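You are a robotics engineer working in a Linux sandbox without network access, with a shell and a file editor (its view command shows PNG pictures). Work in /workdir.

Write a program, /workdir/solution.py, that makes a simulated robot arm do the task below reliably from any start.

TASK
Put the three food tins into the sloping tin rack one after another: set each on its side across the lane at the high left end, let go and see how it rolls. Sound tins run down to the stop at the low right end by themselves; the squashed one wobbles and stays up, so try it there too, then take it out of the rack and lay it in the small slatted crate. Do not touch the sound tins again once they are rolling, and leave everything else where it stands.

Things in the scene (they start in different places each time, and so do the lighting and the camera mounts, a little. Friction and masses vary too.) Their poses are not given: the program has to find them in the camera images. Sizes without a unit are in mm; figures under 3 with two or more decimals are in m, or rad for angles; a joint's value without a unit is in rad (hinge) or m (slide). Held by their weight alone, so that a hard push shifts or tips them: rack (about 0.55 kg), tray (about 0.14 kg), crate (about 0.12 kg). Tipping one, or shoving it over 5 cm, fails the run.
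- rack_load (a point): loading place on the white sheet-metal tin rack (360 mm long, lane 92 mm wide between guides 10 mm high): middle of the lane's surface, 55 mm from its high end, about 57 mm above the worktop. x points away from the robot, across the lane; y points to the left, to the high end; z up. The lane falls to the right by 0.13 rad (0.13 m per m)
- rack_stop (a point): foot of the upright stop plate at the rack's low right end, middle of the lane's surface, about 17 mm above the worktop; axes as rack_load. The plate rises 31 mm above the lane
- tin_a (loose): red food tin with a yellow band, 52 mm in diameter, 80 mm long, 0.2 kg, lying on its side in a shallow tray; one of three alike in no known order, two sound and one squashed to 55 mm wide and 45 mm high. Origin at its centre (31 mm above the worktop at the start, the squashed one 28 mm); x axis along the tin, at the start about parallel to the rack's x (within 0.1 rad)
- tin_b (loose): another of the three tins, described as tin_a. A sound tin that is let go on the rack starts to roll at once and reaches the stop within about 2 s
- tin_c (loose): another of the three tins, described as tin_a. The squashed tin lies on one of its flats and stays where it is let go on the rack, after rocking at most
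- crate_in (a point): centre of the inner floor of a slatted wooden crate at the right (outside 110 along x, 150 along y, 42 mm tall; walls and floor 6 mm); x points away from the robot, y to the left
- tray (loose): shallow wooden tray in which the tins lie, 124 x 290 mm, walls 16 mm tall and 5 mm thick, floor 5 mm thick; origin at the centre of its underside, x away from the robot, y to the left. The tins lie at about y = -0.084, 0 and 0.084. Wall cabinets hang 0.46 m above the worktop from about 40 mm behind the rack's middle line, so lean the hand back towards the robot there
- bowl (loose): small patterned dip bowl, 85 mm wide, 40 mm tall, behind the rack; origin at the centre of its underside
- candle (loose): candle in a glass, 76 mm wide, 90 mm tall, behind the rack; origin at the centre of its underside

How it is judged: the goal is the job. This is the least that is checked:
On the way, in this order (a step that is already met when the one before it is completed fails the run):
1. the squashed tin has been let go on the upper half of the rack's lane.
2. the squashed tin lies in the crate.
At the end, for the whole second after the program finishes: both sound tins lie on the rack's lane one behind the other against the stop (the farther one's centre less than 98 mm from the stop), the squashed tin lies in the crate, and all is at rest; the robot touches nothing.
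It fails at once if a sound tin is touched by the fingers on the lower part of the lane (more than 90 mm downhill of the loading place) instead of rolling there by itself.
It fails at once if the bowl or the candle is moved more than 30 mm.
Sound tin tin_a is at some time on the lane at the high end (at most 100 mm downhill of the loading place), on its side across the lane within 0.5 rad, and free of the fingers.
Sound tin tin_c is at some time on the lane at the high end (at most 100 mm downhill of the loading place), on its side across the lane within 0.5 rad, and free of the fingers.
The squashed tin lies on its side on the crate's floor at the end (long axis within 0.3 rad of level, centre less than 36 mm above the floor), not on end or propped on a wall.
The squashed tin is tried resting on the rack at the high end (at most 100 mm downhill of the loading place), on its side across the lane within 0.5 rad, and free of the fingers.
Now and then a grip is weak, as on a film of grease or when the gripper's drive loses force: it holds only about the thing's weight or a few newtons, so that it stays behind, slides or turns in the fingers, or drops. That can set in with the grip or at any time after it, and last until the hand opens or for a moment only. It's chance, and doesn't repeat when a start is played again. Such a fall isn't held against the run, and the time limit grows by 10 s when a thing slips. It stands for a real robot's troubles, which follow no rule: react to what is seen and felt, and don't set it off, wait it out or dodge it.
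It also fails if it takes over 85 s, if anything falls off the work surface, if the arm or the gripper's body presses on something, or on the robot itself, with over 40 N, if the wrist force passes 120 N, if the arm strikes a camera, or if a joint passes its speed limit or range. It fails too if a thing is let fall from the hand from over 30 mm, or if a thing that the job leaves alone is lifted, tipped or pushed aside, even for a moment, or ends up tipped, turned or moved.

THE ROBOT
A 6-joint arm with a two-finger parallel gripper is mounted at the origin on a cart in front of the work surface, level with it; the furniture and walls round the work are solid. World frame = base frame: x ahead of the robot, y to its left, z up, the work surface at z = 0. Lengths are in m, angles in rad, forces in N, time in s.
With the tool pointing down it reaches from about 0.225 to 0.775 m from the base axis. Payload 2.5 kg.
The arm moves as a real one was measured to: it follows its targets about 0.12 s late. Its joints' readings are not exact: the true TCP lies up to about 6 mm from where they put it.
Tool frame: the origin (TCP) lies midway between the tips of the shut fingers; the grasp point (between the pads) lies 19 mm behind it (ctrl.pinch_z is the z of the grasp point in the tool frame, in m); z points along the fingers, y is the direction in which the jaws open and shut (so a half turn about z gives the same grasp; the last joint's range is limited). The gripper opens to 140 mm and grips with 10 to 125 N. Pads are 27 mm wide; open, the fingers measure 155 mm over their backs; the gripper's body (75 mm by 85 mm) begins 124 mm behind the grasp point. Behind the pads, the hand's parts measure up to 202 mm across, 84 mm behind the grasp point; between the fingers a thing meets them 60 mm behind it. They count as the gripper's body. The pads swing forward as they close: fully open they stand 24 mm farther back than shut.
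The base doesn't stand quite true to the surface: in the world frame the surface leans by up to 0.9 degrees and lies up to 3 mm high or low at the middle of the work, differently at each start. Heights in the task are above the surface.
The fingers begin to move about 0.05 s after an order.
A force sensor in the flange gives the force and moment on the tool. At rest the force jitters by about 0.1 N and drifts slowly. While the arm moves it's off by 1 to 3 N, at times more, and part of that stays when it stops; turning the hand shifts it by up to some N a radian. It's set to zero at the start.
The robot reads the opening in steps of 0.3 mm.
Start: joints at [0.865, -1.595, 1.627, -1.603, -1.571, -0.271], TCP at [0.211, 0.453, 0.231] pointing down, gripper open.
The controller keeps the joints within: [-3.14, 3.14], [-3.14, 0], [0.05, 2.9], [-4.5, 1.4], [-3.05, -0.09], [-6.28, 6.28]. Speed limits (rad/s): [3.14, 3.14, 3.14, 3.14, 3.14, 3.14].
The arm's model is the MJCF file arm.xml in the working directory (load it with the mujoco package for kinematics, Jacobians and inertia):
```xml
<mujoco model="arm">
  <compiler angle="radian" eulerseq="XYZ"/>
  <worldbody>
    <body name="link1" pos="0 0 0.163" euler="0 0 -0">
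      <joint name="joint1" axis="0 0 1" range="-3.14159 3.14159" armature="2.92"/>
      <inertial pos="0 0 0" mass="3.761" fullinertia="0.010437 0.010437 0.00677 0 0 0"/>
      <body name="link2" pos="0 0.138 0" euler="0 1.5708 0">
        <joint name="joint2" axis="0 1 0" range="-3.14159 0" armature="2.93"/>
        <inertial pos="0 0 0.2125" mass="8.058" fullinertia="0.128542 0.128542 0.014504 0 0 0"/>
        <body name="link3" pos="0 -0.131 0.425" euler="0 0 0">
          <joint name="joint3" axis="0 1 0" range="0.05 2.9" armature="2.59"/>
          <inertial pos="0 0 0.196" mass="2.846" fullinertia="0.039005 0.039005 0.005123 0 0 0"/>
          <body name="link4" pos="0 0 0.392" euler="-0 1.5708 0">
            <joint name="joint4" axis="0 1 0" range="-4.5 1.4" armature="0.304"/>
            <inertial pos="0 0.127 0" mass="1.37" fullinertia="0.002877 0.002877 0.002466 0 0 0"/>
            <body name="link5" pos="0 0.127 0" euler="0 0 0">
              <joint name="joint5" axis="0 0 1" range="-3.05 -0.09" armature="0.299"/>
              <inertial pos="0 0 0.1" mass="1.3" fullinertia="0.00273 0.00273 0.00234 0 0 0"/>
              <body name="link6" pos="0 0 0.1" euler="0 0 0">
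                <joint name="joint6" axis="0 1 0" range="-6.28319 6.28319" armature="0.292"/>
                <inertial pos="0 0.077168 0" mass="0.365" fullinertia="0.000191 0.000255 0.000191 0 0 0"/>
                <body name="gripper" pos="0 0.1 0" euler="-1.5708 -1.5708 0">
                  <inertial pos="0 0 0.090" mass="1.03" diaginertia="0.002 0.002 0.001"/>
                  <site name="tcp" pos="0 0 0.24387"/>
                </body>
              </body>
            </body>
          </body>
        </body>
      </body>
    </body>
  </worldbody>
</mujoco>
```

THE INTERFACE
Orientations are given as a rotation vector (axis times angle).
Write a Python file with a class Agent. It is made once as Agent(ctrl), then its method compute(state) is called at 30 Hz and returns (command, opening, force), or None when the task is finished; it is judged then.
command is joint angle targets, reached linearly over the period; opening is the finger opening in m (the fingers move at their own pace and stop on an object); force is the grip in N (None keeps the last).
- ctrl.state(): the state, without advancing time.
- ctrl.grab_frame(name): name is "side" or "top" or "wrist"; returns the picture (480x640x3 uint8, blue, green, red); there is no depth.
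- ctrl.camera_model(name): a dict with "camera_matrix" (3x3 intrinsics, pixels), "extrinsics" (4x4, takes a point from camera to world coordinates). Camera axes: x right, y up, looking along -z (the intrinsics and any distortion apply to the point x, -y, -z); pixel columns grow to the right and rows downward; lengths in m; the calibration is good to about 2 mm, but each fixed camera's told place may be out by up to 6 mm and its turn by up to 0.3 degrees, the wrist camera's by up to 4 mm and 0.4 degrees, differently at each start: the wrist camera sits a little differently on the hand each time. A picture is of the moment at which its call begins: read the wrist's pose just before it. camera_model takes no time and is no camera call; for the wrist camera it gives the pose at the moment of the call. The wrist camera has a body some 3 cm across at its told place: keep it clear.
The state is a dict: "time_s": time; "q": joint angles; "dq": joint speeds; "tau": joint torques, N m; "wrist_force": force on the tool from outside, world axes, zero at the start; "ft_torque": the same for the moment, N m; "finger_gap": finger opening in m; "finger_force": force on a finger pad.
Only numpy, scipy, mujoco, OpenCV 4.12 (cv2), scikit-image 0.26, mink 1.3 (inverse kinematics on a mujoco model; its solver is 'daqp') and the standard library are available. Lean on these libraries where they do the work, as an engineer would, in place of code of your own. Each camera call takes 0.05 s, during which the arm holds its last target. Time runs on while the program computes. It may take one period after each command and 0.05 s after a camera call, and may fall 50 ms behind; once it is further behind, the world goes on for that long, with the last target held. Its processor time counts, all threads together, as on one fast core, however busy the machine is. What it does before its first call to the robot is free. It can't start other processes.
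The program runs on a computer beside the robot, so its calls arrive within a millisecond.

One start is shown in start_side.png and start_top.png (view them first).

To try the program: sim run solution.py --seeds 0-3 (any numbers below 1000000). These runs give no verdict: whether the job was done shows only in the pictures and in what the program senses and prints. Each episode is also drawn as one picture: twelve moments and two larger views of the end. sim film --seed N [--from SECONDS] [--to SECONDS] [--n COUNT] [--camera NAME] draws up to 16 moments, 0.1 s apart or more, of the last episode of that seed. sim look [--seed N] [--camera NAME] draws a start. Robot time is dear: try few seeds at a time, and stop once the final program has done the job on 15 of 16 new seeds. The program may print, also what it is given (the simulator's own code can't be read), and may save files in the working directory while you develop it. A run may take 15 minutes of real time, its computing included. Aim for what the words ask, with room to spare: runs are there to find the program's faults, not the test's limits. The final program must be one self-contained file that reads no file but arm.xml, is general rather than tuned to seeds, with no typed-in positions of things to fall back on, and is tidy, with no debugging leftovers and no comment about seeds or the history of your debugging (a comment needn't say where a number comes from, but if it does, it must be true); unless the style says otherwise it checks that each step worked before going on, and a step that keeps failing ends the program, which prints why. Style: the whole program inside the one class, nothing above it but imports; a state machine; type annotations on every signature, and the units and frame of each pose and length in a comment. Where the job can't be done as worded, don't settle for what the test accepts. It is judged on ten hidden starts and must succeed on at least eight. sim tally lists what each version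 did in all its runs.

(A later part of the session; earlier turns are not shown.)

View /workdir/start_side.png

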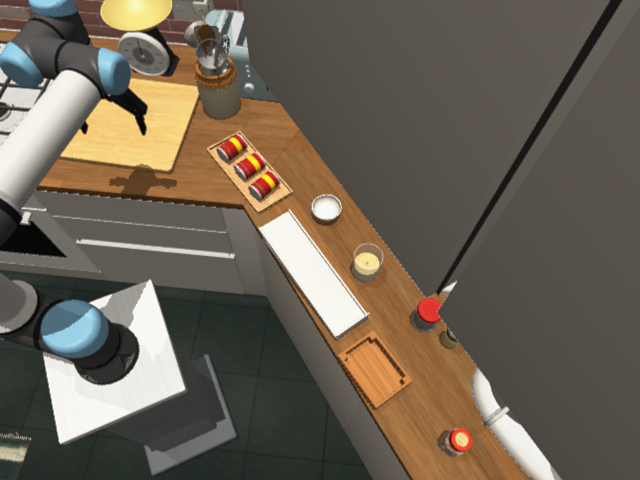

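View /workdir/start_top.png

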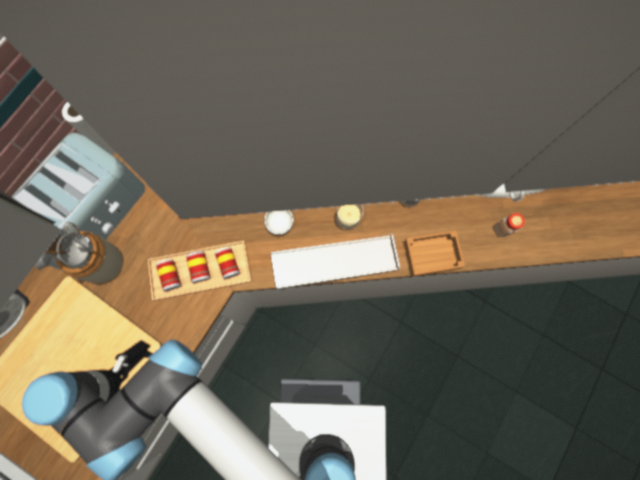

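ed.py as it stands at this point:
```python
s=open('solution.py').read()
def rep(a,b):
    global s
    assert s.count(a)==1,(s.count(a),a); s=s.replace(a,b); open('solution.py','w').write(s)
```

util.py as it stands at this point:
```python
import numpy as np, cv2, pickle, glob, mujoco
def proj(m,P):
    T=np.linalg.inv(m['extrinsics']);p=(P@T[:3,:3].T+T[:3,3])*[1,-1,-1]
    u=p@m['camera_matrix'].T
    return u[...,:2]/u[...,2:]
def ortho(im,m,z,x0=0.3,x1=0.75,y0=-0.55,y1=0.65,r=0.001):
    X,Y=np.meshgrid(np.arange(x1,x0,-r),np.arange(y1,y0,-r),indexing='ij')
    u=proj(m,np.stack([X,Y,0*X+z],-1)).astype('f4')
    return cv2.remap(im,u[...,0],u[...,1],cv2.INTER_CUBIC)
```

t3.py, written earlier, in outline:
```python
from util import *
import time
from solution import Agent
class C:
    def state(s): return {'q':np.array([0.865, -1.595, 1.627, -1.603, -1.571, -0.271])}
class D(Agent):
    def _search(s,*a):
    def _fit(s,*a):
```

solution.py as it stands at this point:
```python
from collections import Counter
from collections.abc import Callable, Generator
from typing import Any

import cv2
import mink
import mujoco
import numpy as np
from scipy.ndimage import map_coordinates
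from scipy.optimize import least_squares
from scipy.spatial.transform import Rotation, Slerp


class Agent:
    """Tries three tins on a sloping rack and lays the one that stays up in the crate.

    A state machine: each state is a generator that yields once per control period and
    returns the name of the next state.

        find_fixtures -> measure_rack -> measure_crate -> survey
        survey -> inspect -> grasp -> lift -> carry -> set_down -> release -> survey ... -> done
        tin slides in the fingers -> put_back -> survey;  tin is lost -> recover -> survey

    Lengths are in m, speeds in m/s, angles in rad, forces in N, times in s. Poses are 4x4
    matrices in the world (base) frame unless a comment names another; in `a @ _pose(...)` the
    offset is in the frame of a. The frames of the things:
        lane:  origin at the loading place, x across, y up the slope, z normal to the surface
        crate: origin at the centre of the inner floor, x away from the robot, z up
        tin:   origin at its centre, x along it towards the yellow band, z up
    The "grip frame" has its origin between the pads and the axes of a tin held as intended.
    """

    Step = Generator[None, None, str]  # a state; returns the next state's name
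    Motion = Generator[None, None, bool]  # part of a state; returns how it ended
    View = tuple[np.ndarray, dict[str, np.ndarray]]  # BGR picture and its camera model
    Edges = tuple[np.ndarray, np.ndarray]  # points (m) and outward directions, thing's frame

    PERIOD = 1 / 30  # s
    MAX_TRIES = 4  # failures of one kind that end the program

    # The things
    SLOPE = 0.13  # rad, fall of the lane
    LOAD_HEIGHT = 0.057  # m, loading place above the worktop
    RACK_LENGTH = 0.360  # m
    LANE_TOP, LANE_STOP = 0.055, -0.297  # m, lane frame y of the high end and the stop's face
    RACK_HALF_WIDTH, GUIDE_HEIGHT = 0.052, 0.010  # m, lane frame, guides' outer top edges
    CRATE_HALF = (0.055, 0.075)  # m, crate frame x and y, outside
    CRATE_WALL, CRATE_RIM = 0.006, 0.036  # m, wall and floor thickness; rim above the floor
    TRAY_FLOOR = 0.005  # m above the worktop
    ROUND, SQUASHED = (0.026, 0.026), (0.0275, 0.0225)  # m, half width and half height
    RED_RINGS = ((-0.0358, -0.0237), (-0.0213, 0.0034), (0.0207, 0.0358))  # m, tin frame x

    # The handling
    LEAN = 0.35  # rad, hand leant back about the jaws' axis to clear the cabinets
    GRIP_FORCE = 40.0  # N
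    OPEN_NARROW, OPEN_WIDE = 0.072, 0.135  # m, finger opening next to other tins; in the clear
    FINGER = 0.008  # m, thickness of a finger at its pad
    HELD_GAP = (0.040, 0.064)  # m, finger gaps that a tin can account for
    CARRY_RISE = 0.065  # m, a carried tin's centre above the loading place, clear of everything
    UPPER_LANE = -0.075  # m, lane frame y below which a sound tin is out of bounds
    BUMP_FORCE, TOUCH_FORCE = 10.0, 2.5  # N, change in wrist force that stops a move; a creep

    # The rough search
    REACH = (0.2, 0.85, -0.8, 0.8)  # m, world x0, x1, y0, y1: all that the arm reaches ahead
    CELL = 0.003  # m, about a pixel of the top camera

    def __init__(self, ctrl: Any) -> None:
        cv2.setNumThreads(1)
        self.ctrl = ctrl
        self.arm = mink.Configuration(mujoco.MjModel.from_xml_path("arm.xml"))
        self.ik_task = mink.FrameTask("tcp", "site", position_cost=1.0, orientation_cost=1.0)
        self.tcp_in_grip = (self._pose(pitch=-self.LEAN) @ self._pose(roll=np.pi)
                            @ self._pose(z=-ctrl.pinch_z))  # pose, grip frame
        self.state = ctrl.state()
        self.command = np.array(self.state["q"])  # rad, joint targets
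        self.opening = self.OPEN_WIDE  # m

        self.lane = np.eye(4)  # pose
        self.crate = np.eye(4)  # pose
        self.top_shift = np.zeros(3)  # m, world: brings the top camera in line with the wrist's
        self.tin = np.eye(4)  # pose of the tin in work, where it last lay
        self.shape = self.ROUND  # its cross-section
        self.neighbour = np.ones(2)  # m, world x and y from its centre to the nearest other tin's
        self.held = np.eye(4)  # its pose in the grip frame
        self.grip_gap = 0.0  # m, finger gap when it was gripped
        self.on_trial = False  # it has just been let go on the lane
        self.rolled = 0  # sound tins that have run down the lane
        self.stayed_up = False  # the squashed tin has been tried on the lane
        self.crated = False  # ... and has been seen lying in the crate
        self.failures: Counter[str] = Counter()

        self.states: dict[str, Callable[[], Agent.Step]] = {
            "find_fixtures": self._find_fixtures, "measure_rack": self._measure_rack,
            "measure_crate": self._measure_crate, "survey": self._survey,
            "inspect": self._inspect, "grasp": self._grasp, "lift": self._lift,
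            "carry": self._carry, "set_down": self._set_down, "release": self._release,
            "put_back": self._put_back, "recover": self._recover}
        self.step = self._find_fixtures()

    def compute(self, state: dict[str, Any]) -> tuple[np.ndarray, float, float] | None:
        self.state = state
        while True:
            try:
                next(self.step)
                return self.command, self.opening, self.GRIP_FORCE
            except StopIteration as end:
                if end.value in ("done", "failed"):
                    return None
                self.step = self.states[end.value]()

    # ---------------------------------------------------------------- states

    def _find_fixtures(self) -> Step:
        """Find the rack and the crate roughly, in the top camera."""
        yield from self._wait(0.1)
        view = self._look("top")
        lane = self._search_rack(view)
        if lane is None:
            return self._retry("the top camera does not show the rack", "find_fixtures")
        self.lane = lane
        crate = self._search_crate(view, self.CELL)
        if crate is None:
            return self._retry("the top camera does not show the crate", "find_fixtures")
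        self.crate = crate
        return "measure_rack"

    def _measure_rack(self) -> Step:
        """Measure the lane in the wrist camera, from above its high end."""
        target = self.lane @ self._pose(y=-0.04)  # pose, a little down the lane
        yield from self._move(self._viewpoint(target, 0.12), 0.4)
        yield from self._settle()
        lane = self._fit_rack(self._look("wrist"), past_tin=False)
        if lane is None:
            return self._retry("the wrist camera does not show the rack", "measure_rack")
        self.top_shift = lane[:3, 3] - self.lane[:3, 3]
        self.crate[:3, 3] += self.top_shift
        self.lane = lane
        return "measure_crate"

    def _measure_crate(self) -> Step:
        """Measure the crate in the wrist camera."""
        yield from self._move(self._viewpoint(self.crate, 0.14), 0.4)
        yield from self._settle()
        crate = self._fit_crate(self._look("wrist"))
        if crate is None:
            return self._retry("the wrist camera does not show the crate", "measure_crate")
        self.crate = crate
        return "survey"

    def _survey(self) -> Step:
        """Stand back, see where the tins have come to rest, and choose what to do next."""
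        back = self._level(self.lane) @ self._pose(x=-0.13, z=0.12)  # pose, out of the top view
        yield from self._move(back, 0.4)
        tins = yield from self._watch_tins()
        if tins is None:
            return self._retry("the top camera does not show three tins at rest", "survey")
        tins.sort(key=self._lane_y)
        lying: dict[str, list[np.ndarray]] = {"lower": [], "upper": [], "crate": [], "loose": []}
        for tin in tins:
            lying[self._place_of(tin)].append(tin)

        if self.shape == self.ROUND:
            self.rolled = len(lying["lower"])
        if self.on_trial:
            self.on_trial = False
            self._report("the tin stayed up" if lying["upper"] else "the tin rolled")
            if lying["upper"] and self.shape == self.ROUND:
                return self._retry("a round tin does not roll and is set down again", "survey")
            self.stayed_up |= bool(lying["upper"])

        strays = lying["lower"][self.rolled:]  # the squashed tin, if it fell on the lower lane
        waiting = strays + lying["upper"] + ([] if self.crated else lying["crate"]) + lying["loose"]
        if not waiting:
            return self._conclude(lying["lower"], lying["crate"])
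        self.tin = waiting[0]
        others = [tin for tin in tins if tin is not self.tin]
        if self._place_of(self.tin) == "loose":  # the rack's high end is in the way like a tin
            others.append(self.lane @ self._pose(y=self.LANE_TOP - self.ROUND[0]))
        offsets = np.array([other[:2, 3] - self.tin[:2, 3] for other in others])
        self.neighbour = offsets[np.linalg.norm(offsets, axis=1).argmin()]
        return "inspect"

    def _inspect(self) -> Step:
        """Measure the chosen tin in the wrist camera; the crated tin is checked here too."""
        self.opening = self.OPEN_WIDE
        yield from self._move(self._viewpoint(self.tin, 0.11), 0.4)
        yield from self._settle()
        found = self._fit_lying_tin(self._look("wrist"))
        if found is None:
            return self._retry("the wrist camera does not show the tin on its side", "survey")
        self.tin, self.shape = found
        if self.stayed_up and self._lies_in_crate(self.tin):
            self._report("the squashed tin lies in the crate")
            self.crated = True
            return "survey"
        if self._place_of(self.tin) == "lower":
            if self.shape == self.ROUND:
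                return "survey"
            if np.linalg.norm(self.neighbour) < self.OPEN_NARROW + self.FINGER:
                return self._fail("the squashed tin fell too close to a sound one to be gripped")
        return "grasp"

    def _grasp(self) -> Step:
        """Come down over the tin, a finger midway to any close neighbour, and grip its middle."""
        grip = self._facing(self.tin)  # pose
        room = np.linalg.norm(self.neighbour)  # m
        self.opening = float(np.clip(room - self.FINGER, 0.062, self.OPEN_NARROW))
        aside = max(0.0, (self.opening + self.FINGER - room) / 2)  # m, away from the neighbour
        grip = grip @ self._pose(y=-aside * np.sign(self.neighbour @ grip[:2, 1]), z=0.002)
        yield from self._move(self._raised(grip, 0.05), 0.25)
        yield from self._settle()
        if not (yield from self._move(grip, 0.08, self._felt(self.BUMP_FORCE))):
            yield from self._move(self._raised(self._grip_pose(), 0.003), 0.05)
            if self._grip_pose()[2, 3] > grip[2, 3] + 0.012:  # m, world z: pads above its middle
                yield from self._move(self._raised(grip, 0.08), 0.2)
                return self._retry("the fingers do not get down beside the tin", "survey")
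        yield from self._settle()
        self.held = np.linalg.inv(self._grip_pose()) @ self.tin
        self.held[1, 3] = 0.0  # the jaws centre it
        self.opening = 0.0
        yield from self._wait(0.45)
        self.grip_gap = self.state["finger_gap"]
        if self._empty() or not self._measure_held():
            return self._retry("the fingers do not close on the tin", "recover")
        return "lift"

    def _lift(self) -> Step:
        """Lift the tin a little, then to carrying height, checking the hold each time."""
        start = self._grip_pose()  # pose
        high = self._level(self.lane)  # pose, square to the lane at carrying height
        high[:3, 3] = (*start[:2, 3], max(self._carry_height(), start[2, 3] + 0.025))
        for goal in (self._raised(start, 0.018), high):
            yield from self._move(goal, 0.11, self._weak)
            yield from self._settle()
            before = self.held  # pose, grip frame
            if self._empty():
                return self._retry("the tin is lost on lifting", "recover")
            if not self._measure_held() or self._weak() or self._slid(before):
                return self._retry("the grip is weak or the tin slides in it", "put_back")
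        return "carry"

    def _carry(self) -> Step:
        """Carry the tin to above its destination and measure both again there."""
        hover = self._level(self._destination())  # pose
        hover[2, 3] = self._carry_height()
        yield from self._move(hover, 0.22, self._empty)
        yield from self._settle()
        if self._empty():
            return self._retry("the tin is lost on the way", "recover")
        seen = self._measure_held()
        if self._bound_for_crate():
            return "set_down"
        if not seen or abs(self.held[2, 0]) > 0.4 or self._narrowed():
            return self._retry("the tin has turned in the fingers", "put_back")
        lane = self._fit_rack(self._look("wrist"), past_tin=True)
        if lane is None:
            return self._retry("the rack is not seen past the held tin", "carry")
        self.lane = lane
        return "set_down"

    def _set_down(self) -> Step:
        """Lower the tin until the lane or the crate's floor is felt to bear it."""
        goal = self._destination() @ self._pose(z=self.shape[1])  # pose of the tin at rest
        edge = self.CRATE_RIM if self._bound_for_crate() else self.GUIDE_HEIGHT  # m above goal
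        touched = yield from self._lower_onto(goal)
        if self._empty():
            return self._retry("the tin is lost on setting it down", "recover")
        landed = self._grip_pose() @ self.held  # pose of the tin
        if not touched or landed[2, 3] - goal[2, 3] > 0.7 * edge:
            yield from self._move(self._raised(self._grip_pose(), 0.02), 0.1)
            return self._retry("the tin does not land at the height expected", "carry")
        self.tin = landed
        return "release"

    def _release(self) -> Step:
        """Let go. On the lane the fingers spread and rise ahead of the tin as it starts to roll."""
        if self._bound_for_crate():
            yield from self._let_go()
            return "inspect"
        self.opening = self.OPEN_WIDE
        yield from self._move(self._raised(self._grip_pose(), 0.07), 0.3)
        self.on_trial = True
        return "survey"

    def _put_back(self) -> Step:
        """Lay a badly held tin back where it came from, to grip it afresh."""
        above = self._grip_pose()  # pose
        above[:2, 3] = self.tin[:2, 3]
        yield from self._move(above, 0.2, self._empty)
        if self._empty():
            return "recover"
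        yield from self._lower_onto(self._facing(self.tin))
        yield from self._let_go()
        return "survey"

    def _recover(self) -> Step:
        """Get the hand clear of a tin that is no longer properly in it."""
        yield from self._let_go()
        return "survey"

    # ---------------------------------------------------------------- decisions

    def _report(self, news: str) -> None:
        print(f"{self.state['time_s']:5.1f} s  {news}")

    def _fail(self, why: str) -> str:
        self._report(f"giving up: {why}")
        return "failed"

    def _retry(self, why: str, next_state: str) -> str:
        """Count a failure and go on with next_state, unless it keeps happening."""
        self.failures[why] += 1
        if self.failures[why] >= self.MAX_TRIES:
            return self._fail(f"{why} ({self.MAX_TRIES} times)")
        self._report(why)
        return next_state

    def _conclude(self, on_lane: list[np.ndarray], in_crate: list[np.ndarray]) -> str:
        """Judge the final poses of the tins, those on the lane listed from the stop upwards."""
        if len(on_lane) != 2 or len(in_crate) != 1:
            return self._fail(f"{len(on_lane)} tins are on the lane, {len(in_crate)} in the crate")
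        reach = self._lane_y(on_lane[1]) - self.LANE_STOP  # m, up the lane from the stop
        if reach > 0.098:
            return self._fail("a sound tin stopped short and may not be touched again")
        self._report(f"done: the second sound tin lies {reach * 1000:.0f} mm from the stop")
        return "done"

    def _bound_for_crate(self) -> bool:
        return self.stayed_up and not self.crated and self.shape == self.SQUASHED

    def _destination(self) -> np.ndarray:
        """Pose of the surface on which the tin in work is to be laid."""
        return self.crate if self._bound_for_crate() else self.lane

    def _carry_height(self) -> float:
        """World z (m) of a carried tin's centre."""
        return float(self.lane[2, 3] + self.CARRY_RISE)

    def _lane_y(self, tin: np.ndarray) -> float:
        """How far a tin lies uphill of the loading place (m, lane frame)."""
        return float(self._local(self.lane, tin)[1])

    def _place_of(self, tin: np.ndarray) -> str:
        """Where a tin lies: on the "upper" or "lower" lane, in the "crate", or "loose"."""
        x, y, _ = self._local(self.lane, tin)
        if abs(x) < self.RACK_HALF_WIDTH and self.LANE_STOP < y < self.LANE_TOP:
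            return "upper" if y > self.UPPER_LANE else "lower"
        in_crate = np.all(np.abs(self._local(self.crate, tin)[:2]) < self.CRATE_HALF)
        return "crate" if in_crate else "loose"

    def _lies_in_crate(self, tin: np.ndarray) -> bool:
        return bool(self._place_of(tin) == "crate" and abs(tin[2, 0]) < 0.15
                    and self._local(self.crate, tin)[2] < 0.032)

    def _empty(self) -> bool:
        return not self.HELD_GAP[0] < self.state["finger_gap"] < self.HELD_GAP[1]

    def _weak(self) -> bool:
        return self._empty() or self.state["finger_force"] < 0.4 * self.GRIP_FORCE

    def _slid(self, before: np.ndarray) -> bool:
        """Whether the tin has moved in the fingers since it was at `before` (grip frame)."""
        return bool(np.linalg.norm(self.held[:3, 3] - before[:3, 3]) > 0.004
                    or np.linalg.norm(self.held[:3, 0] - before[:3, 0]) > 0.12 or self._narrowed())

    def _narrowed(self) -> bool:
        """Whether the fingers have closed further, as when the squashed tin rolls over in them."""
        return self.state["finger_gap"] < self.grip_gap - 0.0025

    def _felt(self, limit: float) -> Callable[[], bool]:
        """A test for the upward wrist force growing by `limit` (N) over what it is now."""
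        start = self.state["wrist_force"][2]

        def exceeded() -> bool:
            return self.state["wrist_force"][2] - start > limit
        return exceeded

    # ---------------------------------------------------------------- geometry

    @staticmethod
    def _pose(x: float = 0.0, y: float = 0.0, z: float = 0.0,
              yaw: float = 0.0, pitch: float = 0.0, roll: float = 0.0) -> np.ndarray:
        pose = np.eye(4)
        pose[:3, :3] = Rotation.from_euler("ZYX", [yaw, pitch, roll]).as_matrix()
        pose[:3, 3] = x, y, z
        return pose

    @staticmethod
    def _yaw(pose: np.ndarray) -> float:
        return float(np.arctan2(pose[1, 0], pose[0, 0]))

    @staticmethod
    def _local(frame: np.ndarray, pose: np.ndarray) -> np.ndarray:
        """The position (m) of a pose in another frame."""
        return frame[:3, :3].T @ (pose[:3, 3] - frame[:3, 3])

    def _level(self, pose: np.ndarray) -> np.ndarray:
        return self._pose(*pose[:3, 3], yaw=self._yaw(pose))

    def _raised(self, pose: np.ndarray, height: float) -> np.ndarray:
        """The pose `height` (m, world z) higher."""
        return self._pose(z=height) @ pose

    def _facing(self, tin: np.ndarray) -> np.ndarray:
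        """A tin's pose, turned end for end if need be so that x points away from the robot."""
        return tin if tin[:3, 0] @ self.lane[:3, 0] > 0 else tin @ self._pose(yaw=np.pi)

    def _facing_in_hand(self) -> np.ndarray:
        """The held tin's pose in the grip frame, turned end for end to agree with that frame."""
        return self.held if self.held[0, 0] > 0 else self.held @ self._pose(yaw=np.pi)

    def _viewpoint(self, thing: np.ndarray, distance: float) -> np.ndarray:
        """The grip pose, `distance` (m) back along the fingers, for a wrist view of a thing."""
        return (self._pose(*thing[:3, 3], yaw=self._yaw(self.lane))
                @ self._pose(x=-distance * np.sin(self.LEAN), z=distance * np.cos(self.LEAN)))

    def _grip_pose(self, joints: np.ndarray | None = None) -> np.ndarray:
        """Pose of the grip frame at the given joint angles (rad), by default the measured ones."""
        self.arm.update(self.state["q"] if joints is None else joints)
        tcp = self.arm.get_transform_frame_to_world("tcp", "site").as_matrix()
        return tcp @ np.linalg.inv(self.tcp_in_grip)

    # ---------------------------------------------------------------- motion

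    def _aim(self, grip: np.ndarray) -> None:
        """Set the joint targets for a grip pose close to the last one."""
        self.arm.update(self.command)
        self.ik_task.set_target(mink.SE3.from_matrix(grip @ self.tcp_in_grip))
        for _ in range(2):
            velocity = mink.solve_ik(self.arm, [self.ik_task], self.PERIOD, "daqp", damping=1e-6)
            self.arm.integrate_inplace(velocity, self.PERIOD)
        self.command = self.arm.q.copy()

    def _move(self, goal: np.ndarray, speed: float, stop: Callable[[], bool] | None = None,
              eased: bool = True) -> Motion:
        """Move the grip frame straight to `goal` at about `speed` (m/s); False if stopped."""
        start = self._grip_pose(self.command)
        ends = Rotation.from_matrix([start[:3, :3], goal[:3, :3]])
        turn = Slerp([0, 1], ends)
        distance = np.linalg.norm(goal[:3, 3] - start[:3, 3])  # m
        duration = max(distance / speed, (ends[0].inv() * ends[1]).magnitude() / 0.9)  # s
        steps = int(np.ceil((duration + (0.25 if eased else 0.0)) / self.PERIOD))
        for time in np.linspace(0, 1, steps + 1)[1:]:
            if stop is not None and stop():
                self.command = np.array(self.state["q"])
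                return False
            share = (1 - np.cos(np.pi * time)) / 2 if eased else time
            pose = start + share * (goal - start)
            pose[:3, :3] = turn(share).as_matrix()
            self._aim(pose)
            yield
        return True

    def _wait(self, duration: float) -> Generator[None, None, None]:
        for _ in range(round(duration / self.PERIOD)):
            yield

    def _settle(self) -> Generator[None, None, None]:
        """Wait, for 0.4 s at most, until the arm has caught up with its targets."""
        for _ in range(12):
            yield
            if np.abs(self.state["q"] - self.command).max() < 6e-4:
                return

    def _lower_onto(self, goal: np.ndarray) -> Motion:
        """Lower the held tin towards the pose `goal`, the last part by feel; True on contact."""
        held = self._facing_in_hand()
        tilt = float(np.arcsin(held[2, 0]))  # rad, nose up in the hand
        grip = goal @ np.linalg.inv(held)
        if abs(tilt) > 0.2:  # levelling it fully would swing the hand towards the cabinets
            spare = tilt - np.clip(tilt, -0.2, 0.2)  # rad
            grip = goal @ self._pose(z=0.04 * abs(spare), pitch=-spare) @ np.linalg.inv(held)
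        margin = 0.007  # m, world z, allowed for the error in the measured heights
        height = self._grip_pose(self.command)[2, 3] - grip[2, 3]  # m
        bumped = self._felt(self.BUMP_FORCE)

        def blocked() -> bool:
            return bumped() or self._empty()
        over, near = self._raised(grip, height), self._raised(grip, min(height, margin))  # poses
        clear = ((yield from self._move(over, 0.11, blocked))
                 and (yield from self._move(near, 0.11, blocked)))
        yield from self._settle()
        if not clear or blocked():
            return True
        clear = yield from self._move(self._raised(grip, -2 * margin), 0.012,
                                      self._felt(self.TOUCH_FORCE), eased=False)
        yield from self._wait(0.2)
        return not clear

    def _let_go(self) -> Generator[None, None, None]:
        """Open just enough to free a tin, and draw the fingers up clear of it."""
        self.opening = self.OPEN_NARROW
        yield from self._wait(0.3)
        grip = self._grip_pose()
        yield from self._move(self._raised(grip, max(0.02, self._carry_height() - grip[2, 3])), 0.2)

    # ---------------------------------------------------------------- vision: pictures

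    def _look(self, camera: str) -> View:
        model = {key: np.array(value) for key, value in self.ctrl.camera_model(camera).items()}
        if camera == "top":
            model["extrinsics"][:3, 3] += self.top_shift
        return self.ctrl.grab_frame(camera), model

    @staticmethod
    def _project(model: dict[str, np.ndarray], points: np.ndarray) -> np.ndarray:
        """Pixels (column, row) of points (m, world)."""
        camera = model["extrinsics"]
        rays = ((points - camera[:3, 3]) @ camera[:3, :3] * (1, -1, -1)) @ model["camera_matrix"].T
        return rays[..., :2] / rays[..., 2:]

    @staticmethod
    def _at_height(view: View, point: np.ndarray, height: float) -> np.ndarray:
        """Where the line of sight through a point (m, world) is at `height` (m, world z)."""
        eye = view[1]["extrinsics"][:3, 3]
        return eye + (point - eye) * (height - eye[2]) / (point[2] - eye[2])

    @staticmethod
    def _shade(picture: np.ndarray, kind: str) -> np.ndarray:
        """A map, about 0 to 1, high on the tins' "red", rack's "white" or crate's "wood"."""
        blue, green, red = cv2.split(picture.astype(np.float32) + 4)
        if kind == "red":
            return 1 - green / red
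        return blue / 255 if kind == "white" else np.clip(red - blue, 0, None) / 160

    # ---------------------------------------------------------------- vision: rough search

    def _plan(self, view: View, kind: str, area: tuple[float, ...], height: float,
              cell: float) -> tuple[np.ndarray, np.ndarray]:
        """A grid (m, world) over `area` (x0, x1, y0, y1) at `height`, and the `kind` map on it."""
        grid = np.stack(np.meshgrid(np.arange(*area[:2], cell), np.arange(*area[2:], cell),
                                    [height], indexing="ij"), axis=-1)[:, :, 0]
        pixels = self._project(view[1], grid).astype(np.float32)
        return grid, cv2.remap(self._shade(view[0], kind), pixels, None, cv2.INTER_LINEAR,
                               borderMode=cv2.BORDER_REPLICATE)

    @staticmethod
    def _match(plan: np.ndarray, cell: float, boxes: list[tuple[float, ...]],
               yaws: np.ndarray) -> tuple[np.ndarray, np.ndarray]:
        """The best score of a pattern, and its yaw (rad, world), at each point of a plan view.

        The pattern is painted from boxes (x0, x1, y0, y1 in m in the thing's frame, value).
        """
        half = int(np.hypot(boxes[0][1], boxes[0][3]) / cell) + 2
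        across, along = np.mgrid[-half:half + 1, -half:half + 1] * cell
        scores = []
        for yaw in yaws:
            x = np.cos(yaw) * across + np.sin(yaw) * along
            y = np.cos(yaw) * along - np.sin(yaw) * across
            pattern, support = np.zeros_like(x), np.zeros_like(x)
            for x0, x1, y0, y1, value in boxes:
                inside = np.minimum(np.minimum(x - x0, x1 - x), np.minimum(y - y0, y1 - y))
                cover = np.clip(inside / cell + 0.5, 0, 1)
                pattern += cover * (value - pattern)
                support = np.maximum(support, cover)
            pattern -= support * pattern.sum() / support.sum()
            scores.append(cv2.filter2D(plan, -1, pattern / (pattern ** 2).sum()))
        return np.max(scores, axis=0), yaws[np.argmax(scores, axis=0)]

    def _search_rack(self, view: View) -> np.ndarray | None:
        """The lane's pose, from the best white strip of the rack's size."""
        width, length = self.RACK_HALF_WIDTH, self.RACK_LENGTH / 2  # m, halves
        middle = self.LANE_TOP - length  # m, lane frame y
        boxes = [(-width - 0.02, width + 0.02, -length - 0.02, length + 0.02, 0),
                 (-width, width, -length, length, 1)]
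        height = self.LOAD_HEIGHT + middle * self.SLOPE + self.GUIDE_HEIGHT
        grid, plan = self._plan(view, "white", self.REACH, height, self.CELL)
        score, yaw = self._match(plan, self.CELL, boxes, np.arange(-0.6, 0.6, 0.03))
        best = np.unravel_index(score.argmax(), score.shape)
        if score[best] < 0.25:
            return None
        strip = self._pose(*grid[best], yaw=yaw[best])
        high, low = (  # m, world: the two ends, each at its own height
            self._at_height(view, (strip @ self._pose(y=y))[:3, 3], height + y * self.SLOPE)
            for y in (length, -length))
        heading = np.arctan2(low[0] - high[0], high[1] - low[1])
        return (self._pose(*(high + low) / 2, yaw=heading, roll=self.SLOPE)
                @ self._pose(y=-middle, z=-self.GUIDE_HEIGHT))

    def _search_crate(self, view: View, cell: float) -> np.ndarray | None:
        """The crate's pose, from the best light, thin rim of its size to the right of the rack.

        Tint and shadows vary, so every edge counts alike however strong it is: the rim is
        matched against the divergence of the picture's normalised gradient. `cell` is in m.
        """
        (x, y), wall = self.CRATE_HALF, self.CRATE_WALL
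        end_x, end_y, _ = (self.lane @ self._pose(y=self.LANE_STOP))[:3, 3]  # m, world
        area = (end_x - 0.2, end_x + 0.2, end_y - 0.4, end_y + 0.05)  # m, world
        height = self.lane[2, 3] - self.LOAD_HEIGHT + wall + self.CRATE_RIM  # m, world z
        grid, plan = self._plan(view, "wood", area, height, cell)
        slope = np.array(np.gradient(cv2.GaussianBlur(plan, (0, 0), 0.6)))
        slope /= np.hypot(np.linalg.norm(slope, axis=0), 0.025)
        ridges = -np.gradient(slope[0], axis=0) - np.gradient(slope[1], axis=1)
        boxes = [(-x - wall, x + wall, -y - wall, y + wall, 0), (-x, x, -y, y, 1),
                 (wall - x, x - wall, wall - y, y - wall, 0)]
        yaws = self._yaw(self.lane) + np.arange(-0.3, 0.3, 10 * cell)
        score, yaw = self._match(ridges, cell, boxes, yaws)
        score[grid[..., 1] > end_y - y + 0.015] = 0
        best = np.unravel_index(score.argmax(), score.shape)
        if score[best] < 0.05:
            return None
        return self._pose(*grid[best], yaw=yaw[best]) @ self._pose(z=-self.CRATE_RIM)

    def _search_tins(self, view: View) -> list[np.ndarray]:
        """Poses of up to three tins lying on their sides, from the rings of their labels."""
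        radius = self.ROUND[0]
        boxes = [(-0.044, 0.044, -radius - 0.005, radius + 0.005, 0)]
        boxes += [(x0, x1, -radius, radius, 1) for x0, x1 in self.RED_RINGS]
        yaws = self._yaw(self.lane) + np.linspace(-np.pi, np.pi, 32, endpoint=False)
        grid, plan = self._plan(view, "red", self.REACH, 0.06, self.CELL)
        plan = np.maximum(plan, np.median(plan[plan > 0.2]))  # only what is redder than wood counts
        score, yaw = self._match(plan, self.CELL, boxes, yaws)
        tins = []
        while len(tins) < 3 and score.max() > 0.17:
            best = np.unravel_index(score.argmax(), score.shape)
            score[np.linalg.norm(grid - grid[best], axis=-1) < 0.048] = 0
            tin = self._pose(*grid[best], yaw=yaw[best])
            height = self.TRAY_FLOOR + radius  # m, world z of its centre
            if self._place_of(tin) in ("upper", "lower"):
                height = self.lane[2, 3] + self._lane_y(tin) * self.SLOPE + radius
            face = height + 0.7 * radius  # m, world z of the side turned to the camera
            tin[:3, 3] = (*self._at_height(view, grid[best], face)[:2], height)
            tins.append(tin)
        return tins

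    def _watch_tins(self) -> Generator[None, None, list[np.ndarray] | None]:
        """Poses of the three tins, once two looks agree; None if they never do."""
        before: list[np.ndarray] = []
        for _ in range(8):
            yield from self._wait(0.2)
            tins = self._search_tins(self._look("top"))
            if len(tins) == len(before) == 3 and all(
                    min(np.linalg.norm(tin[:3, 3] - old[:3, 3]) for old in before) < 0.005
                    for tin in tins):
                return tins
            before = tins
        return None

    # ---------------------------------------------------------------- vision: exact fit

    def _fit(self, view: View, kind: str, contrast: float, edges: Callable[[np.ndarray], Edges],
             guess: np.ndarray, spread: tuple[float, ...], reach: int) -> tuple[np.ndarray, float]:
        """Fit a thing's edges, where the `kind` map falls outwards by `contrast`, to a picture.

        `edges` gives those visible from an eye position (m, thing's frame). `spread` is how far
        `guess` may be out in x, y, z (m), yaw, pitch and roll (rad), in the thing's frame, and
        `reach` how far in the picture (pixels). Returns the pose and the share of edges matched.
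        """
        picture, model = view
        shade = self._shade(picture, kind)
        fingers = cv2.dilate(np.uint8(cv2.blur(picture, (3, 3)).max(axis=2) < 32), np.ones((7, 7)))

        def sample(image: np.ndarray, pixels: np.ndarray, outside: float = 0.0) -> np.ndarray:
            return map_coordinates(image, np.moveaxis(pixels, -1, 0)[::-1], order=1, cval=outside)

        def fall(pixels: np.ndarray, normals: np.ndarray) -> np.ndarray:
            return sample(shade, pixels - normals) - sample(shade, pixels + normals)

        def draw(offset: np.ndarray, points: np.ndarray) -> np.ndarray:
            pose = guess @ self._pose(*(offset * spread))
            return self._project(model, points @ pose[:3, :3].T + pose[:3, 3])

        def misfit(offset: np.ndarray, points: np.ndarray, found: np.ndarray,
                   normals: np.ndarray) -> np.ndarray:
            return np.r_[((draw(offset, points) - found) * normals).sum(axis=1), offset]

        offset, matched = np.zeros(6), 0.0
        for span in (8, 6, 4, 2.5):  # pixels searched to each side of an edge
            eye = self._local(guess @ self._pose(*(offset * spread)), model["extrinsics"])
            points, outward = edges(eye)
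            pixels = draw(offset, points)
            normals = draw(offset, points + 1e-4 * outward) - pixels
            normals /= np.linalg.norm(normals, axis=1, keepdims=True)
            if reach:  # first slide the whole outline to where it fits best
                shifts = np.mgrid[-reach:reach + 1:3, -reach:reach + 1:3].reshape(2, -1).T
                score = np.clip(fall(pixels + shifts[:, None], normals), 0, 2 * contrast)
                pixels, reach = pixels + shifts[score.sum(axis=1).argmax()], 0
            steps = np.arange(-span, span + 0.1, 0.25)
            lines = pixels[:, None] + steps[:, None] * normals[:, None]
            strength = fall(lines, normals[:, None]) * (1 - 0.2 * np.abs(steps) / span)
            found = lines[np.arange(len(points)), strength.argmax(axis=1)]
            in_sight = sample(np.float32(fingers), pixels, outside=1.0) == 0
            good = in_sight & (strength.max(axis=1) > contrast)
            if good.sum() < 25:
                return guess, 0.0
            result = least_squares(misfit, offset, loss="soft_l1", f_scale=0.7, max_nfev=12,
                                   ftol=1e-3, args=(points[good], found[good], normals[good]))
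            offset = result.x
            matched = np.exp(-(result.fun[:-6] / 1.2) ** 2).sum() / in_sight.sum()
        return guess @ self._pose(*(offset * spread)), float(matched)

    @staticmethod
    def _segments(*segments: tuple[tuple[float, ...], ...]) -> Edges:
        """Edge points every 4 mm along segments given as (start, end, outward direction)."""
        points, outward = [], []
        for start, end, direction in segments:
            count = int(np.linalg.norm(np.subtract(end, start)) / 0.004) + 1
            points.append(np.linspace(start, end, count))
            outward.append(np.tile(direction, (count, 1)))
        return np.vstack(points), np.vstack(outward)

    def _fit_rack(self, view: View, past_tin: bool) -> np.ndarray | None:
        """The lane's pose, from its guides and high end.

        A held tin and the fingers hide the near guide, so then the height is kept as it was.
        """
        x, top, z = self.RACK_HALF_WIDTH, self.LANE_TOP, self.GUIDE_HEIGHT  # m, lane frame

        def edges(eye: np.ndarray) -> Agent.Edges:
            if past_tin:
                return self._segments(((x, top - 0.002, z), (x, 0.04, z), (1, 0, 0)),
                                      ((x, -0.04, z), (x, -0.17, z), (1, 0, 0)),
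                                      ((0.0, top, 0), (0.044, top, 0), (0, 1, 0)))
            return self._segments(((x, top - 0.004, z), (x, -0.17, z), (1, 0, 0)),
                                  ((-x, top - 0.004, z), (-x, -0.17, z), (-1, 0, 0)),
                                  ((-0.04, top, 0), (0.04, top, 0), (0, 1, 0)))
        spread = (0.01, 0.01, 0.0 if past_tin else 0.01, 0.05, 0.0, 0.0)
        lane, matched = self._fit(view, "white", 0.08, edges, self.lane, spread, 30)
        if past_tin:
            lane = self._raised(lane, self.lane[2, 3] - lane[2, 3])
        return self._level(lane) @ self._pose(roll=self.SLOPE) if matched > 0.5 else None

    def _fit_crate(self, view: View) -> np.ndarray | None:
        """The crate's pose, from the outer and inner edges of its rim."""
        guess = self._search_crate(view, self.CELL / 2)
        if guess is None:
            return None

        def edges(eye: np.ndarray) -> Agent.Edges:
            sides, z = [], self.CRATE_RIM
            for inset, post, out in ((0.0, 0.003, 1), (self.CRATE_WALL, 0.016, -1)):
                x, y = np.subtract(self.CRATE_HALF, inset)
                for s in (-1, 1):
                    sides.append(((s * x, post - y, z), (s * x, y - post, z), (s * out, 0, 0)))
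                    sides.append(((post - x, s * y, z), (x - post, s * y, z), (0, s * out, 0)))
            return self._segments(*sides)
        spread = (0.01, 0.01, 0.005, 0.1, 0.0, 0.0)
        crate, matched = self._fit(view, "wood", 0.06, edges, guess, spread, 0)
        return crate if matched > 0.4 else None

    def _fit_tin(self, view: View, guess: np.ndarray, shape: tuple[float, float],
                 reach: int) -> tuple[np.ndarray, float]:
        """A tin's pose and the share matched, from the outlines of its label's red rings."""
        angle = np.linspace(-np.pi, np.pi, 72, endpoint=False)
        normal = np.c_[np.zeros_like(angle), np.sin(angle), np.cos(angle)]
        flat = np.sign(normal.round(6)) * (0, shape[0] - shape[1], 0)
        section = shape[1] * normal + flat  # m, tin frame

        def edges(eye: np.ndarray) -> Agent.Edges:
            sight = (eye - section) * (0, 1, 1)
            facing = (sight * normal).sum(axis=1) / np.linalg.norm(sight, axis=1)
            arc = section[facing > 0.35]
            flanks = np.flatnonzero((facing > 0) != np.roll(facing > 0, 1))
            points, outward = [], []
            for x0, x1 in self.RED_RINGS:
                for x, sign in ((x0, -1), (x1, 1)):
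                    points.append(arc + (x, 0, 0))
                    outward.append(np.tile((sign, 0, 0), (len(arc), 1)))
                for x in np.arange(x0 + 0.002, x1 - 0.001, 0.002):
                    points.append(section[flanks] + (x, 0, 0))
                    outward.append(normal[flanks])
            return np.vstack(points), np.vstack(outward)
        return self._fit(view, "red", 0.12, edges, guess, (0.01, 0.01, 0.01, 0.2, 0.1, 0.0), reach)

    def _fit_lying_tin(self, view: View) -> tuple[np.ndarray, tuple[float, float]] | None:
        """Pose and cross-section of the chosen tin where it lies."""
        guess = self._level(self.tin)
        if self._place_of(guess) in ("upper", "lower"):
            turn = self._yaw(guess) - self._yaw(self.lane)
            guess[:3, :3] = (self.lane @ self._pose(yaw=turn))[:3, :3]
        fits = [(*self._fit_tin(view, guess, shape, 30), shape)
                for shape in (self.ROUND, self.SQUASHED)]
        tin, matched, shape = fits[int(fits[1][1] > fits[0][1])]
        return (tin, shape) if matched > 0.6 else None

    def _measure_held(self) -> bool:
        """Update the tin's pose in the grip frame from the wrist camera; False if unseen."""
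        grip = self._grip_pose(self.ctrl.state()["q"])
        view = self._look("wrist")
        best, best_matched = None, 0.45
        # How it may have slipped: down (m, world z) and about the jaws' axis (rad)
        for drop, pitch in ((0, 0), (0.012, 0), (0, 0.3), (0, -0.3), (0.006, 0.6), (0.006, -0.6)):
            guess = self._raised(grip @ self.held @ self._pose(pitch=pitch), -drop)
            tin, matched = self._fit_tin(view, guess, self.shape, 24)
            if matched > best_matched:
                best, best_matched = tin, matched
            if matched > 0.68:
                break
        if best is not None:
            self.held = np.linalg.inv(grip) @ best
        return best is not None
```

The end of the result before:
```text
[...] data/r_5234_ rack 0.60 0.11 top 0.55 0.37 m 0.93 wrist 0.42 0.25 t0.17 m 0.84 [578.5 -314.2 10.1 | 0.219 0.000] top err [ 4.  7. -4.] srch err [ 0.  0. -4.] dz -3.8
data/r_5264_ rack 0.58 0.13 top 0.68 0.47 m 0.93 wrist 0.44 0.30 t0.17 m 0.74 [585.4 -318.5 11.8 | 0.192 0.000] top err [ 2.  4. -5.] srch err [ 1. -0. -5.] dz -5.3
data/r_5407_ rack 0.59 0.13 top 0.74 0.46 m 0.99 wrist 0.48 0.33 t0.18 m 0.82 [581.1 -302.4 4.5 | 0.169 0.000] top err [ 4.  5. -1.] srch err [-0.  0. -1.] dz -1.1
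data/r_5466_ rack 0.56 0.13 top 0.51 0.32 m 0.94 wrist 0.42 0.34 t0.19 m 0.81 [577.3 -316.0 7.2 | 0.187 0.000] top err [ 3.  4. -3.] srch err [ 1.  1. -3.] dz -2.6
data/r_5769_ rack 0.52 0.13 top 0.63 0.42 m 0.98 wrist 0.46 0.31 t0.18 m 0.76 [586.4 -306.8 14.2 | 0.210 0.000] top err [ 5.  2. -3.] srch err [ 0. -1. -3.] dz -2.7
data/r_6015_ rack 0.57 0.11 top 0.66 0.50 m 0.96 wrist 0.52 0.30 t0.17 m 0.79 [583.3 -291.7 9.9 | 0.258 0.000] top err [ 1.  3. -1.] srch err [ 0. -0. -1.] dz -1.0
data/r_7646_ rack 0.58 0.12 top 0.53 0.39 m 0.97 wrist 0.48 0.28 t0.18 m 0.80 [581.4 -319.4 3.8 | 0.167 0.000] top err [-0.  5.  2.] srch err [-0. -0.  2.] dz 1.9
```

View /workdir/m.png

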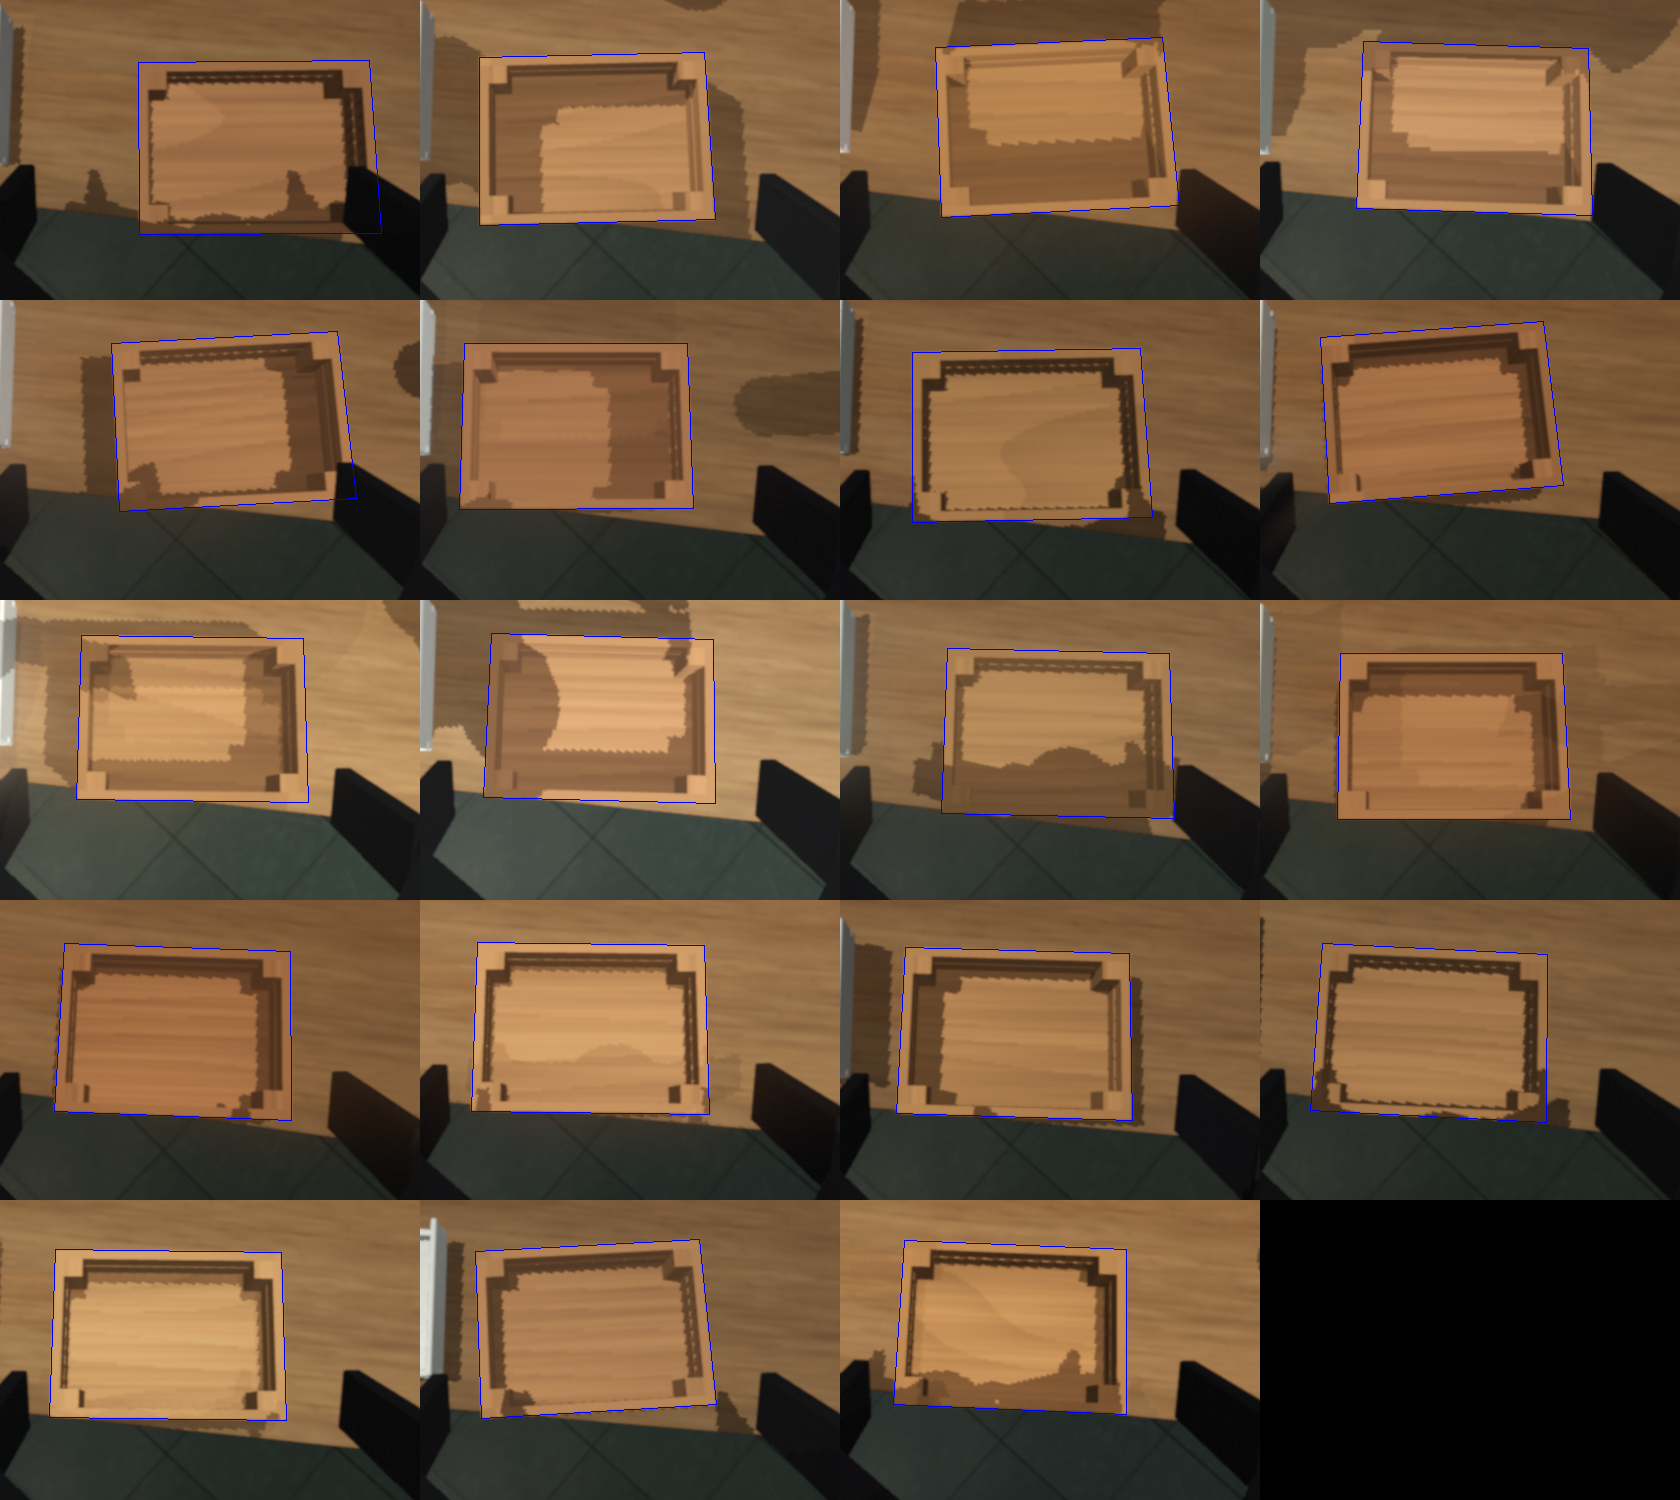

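```bash
cd /workdir; python - <<'E'
from ed import rep
rep('''        """The crate's pose, from the outer and inner edges of its rim."""
        guess = self._search_crate(view, self.CELL / 2)
        if guess is None:
            return None

''','''        """The crate's pose, from the outer and inner edges of its rim."""
''')
rep('''        crate, matched = self._fit(view, "wood", 0.06, edges, guess, spread, 0)
        return crate if matched > 0.4 else None
''','''        guesses = (self.crate, self._search_crate(view, self.CELL / 2))  # from top and wrist views
        fits = [self._fit(view, "wood", 0.06, edges, guess, spread, 18)
                for guess in guesses if guess is not None]
        crate, matched = fits[int(fits[-1][1] > fits[0][1])]
        return crate if matched > 0.5 else None
''')
E
cat > t9.py <<'E'
from util import *
import v1
from solution import Agent
from t3 import C,sh
class D(Agent):
    ms=[]
    def _match(s,*a):
        r=super()._match(*a); s.sc=r[0].copy(); return r
    def _plan(s,*a):
        r=super()._plan(*a); s.g=r[0]; return r
    def _fit(s,*a):
        r=super()._fit(*a); s.ms.append('%.2f'%r[1]+(sh(r[0]) if a[1]=='wood' else '')); return r
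sets=[(f,pickle.load(open(f,'rb'))[0]) for f in sorted(glob.glob('cr/s*'))]+[(f,[x[3] for x in pickle.load(open(f,'rb'))[0][:3]]) for f in sorted(glob.glob('data/r_*'))]
for f,fr in sets:
    a=D(C()); a.ms=[]; a.lane=a._search_rack(fr[0]); a.crate=a._search_crate(fr[0],a.CELL)
    t=a._search_tins(fr[0]); sc=[]
    for x in t:
        w=np.linalg.norm(a.g[...,:2]-x[:2,3],axis=-1)<.048; sc.append(a.sc[w].max()); a.sc[w]=0
    nx=a.sc.max()
    l=a._fit_rack(fr[1],False); d=l[:3,3]-a.lane[:3,3]; a.lane=l; a.crate[:3,3]+=d; a._fit_crate(fr[2])
    t.sort(key=a._lane_y); a.tin=t[0]; a.tin[:3,3]+=d; a._fit_lying_tin(fr[1])
    print(f[:12],np.round(sc,2),'%.2f'%nx,*a.ms)
    if '110' in f or '109' in f:
        o=v1.Agent(C()); o.lane=o._search_rack(fr[0]); o.crate=o._search_crate(fr[0],o.lane); o.crate[:3,3]+=d; r=o._fit_crate(fr[2]); print('   old',sh(o.crate),r is not None and sh(r))
E
python t9.py
```

```text
cr/s109.pkl [0.32 0.31 0.31] 0.12 0.94 0.79[585.2 -332.0 19.9 | 0.223 0.000] 0.79[585.2 -332.0 19.9 | 0.223 0.000] 0.68 0.94
   old [581.0 -318.7 10.5 | -0.005 0.000] False
cr/s110.pkl [0.34 0.33 0.3 ] 0.12 0.98 0.89[577.4 -293.3 10.4 | 0.251 0.000] 0.90[577.4 -293.3 10.5 | 0.251 0.000] 0.92 0.79
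   old [550.4 -295.8 8.0 | 0.276 0.000] [564.1 -296.7 10.0 | 0.251 0.000]
cr/s111.pkl [0.29 0.29 0.29] 0.12 0.94 0.78[585.1 -333.6 15.6 | 0.289 0.000] 0.78[585.1 -333.6 15.6 | 0.289 0.000] 0.94 0.82
cr/s205.pkl [0.32 0.3  0.29] 0.12 0.98 0.81[583.2 -329.8 12.3 | 0.175 0.000] 0.81[583.2 -329.8 12.3 | 0.175 0.000] 0.95 0.90
cr/s206.pkl [0.29 0.27 0.27] 0.10 0.93 0.81[588.3 -332.5 8.6 | 0.277 0.000] 0.81[588.3 -332.5 8.6 | 0.277 0.000] 0.94 0.75
cr/s211.pkl [0.34 0.33 0.32] 0.12 0.95 0.82[581.9 -285.7 7.8 | 0.232 0.000] 0.82[581.9 -285.7 7.8 | 0.232 0.000] 0.95 0.79
cr/s217.pkl [0.32 0.31 0.31] 0.10 0.96 0.82[580.7 -292.3 13.0 | 0.257 0.000] 0.82[580.7 -292.3 13.0 | 0.257 0.000] 0.69 0.96
cr/s224.pkl [0.24 0.24 0.21] 0.10 0.99 0.80[585.1 -308.3 8.9 | 0.284 0.000] 0.80[585.1 -308.3 8.9 | 0.284 0.000] 0.94 0.76
cr/s233.pkl [0.33 0.32 0.31] 0.11 0.97 0.71[579.2 -300.5 3.0 | 0.211 0.000] 0.71[579.2 -300.5 3.0 | 0.211 0.000] 0.94 0.78
cr/s234.pkl [0.32 0.32 0.28] 0.12 0.98 0.67[587.0 -300.3 6.5 | 0.190 0.000] 0.66[587.0 -300.3 6.5 | 0.190 0.000] 0.94 0.76
cr/s238.pkl [0.34 0.32 0.31] 0.12 0.95 0.73[587.9 -304.8 5.2 | 0.211 0.000] 0.73[587.9 -304.8 5.2 | 0.211 0.000] 0.93 0.74
cr/s241.pkl [0.33 0.32 0.32] 0.11 0.94 0.84[578.2 -312.2 7.2 | 0.224 0.000] 0.84[578.2 -312.2 7.2 | 0.224 0.000] 0.94 0.73
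data/r_5234_ [0.3  0.28 0.28] 0.11 0.93 0.84[578.5 -314.2 10.1 | 0.219 0.000] 0.84[578.5 -314.2 10.1 | 0.219 0.000] 0.94 0.69
data/r_5264_ [0.34 0.33 0.32] 0.11 0.93 0.74[585.4 -318.5 11.8 | 0.192 0.000] 0.74[585.4 -318.5 11.8 | 0.192 0.000] 0.96 0.78
data/r_5407_ [0.33 0.32 0.31] 0.12 0.99 0.82[581.1 -302.4 4.4 | 0.169 0.000] 0.82[581.1 -302.4 4.5 | 0.169 0.000] 0.94 0.80
data/r_5466_ [0.33 0.31 0.31] 0.11 0.94 0.82[577.3 -316.0 7.2 | 0.187 0.000] 0.81[577.3 -316.0 7.2 | 0.187 0.000] 0.94 0.73
data/r_5769_ [0.29 0.26 0.25] 0.10 0.98 0.76[586.4 -306.8 14.2 | 0.210 0.000] 0.76[586.4 -306.8 14.2 | 0.210 0.000] 0.95 0.74
data/r_6015_ [0.32 0.31 0.31] 0.11 0.96 0.80[583.3 -291.7 9.9 | 0.258 0.000] 0.79[583.3 -291.7 9.9 | 0.258 0.000] 0.69 0.91
data/r_7646_ [0.29 0.28 0.27] 0.10 0.97 0.80[581.4 -319.4 3.8 | 0.167 0.000] 0.80[581.4 -319.4 3.8 | 0.167 0.000] 0.73 0.96
```

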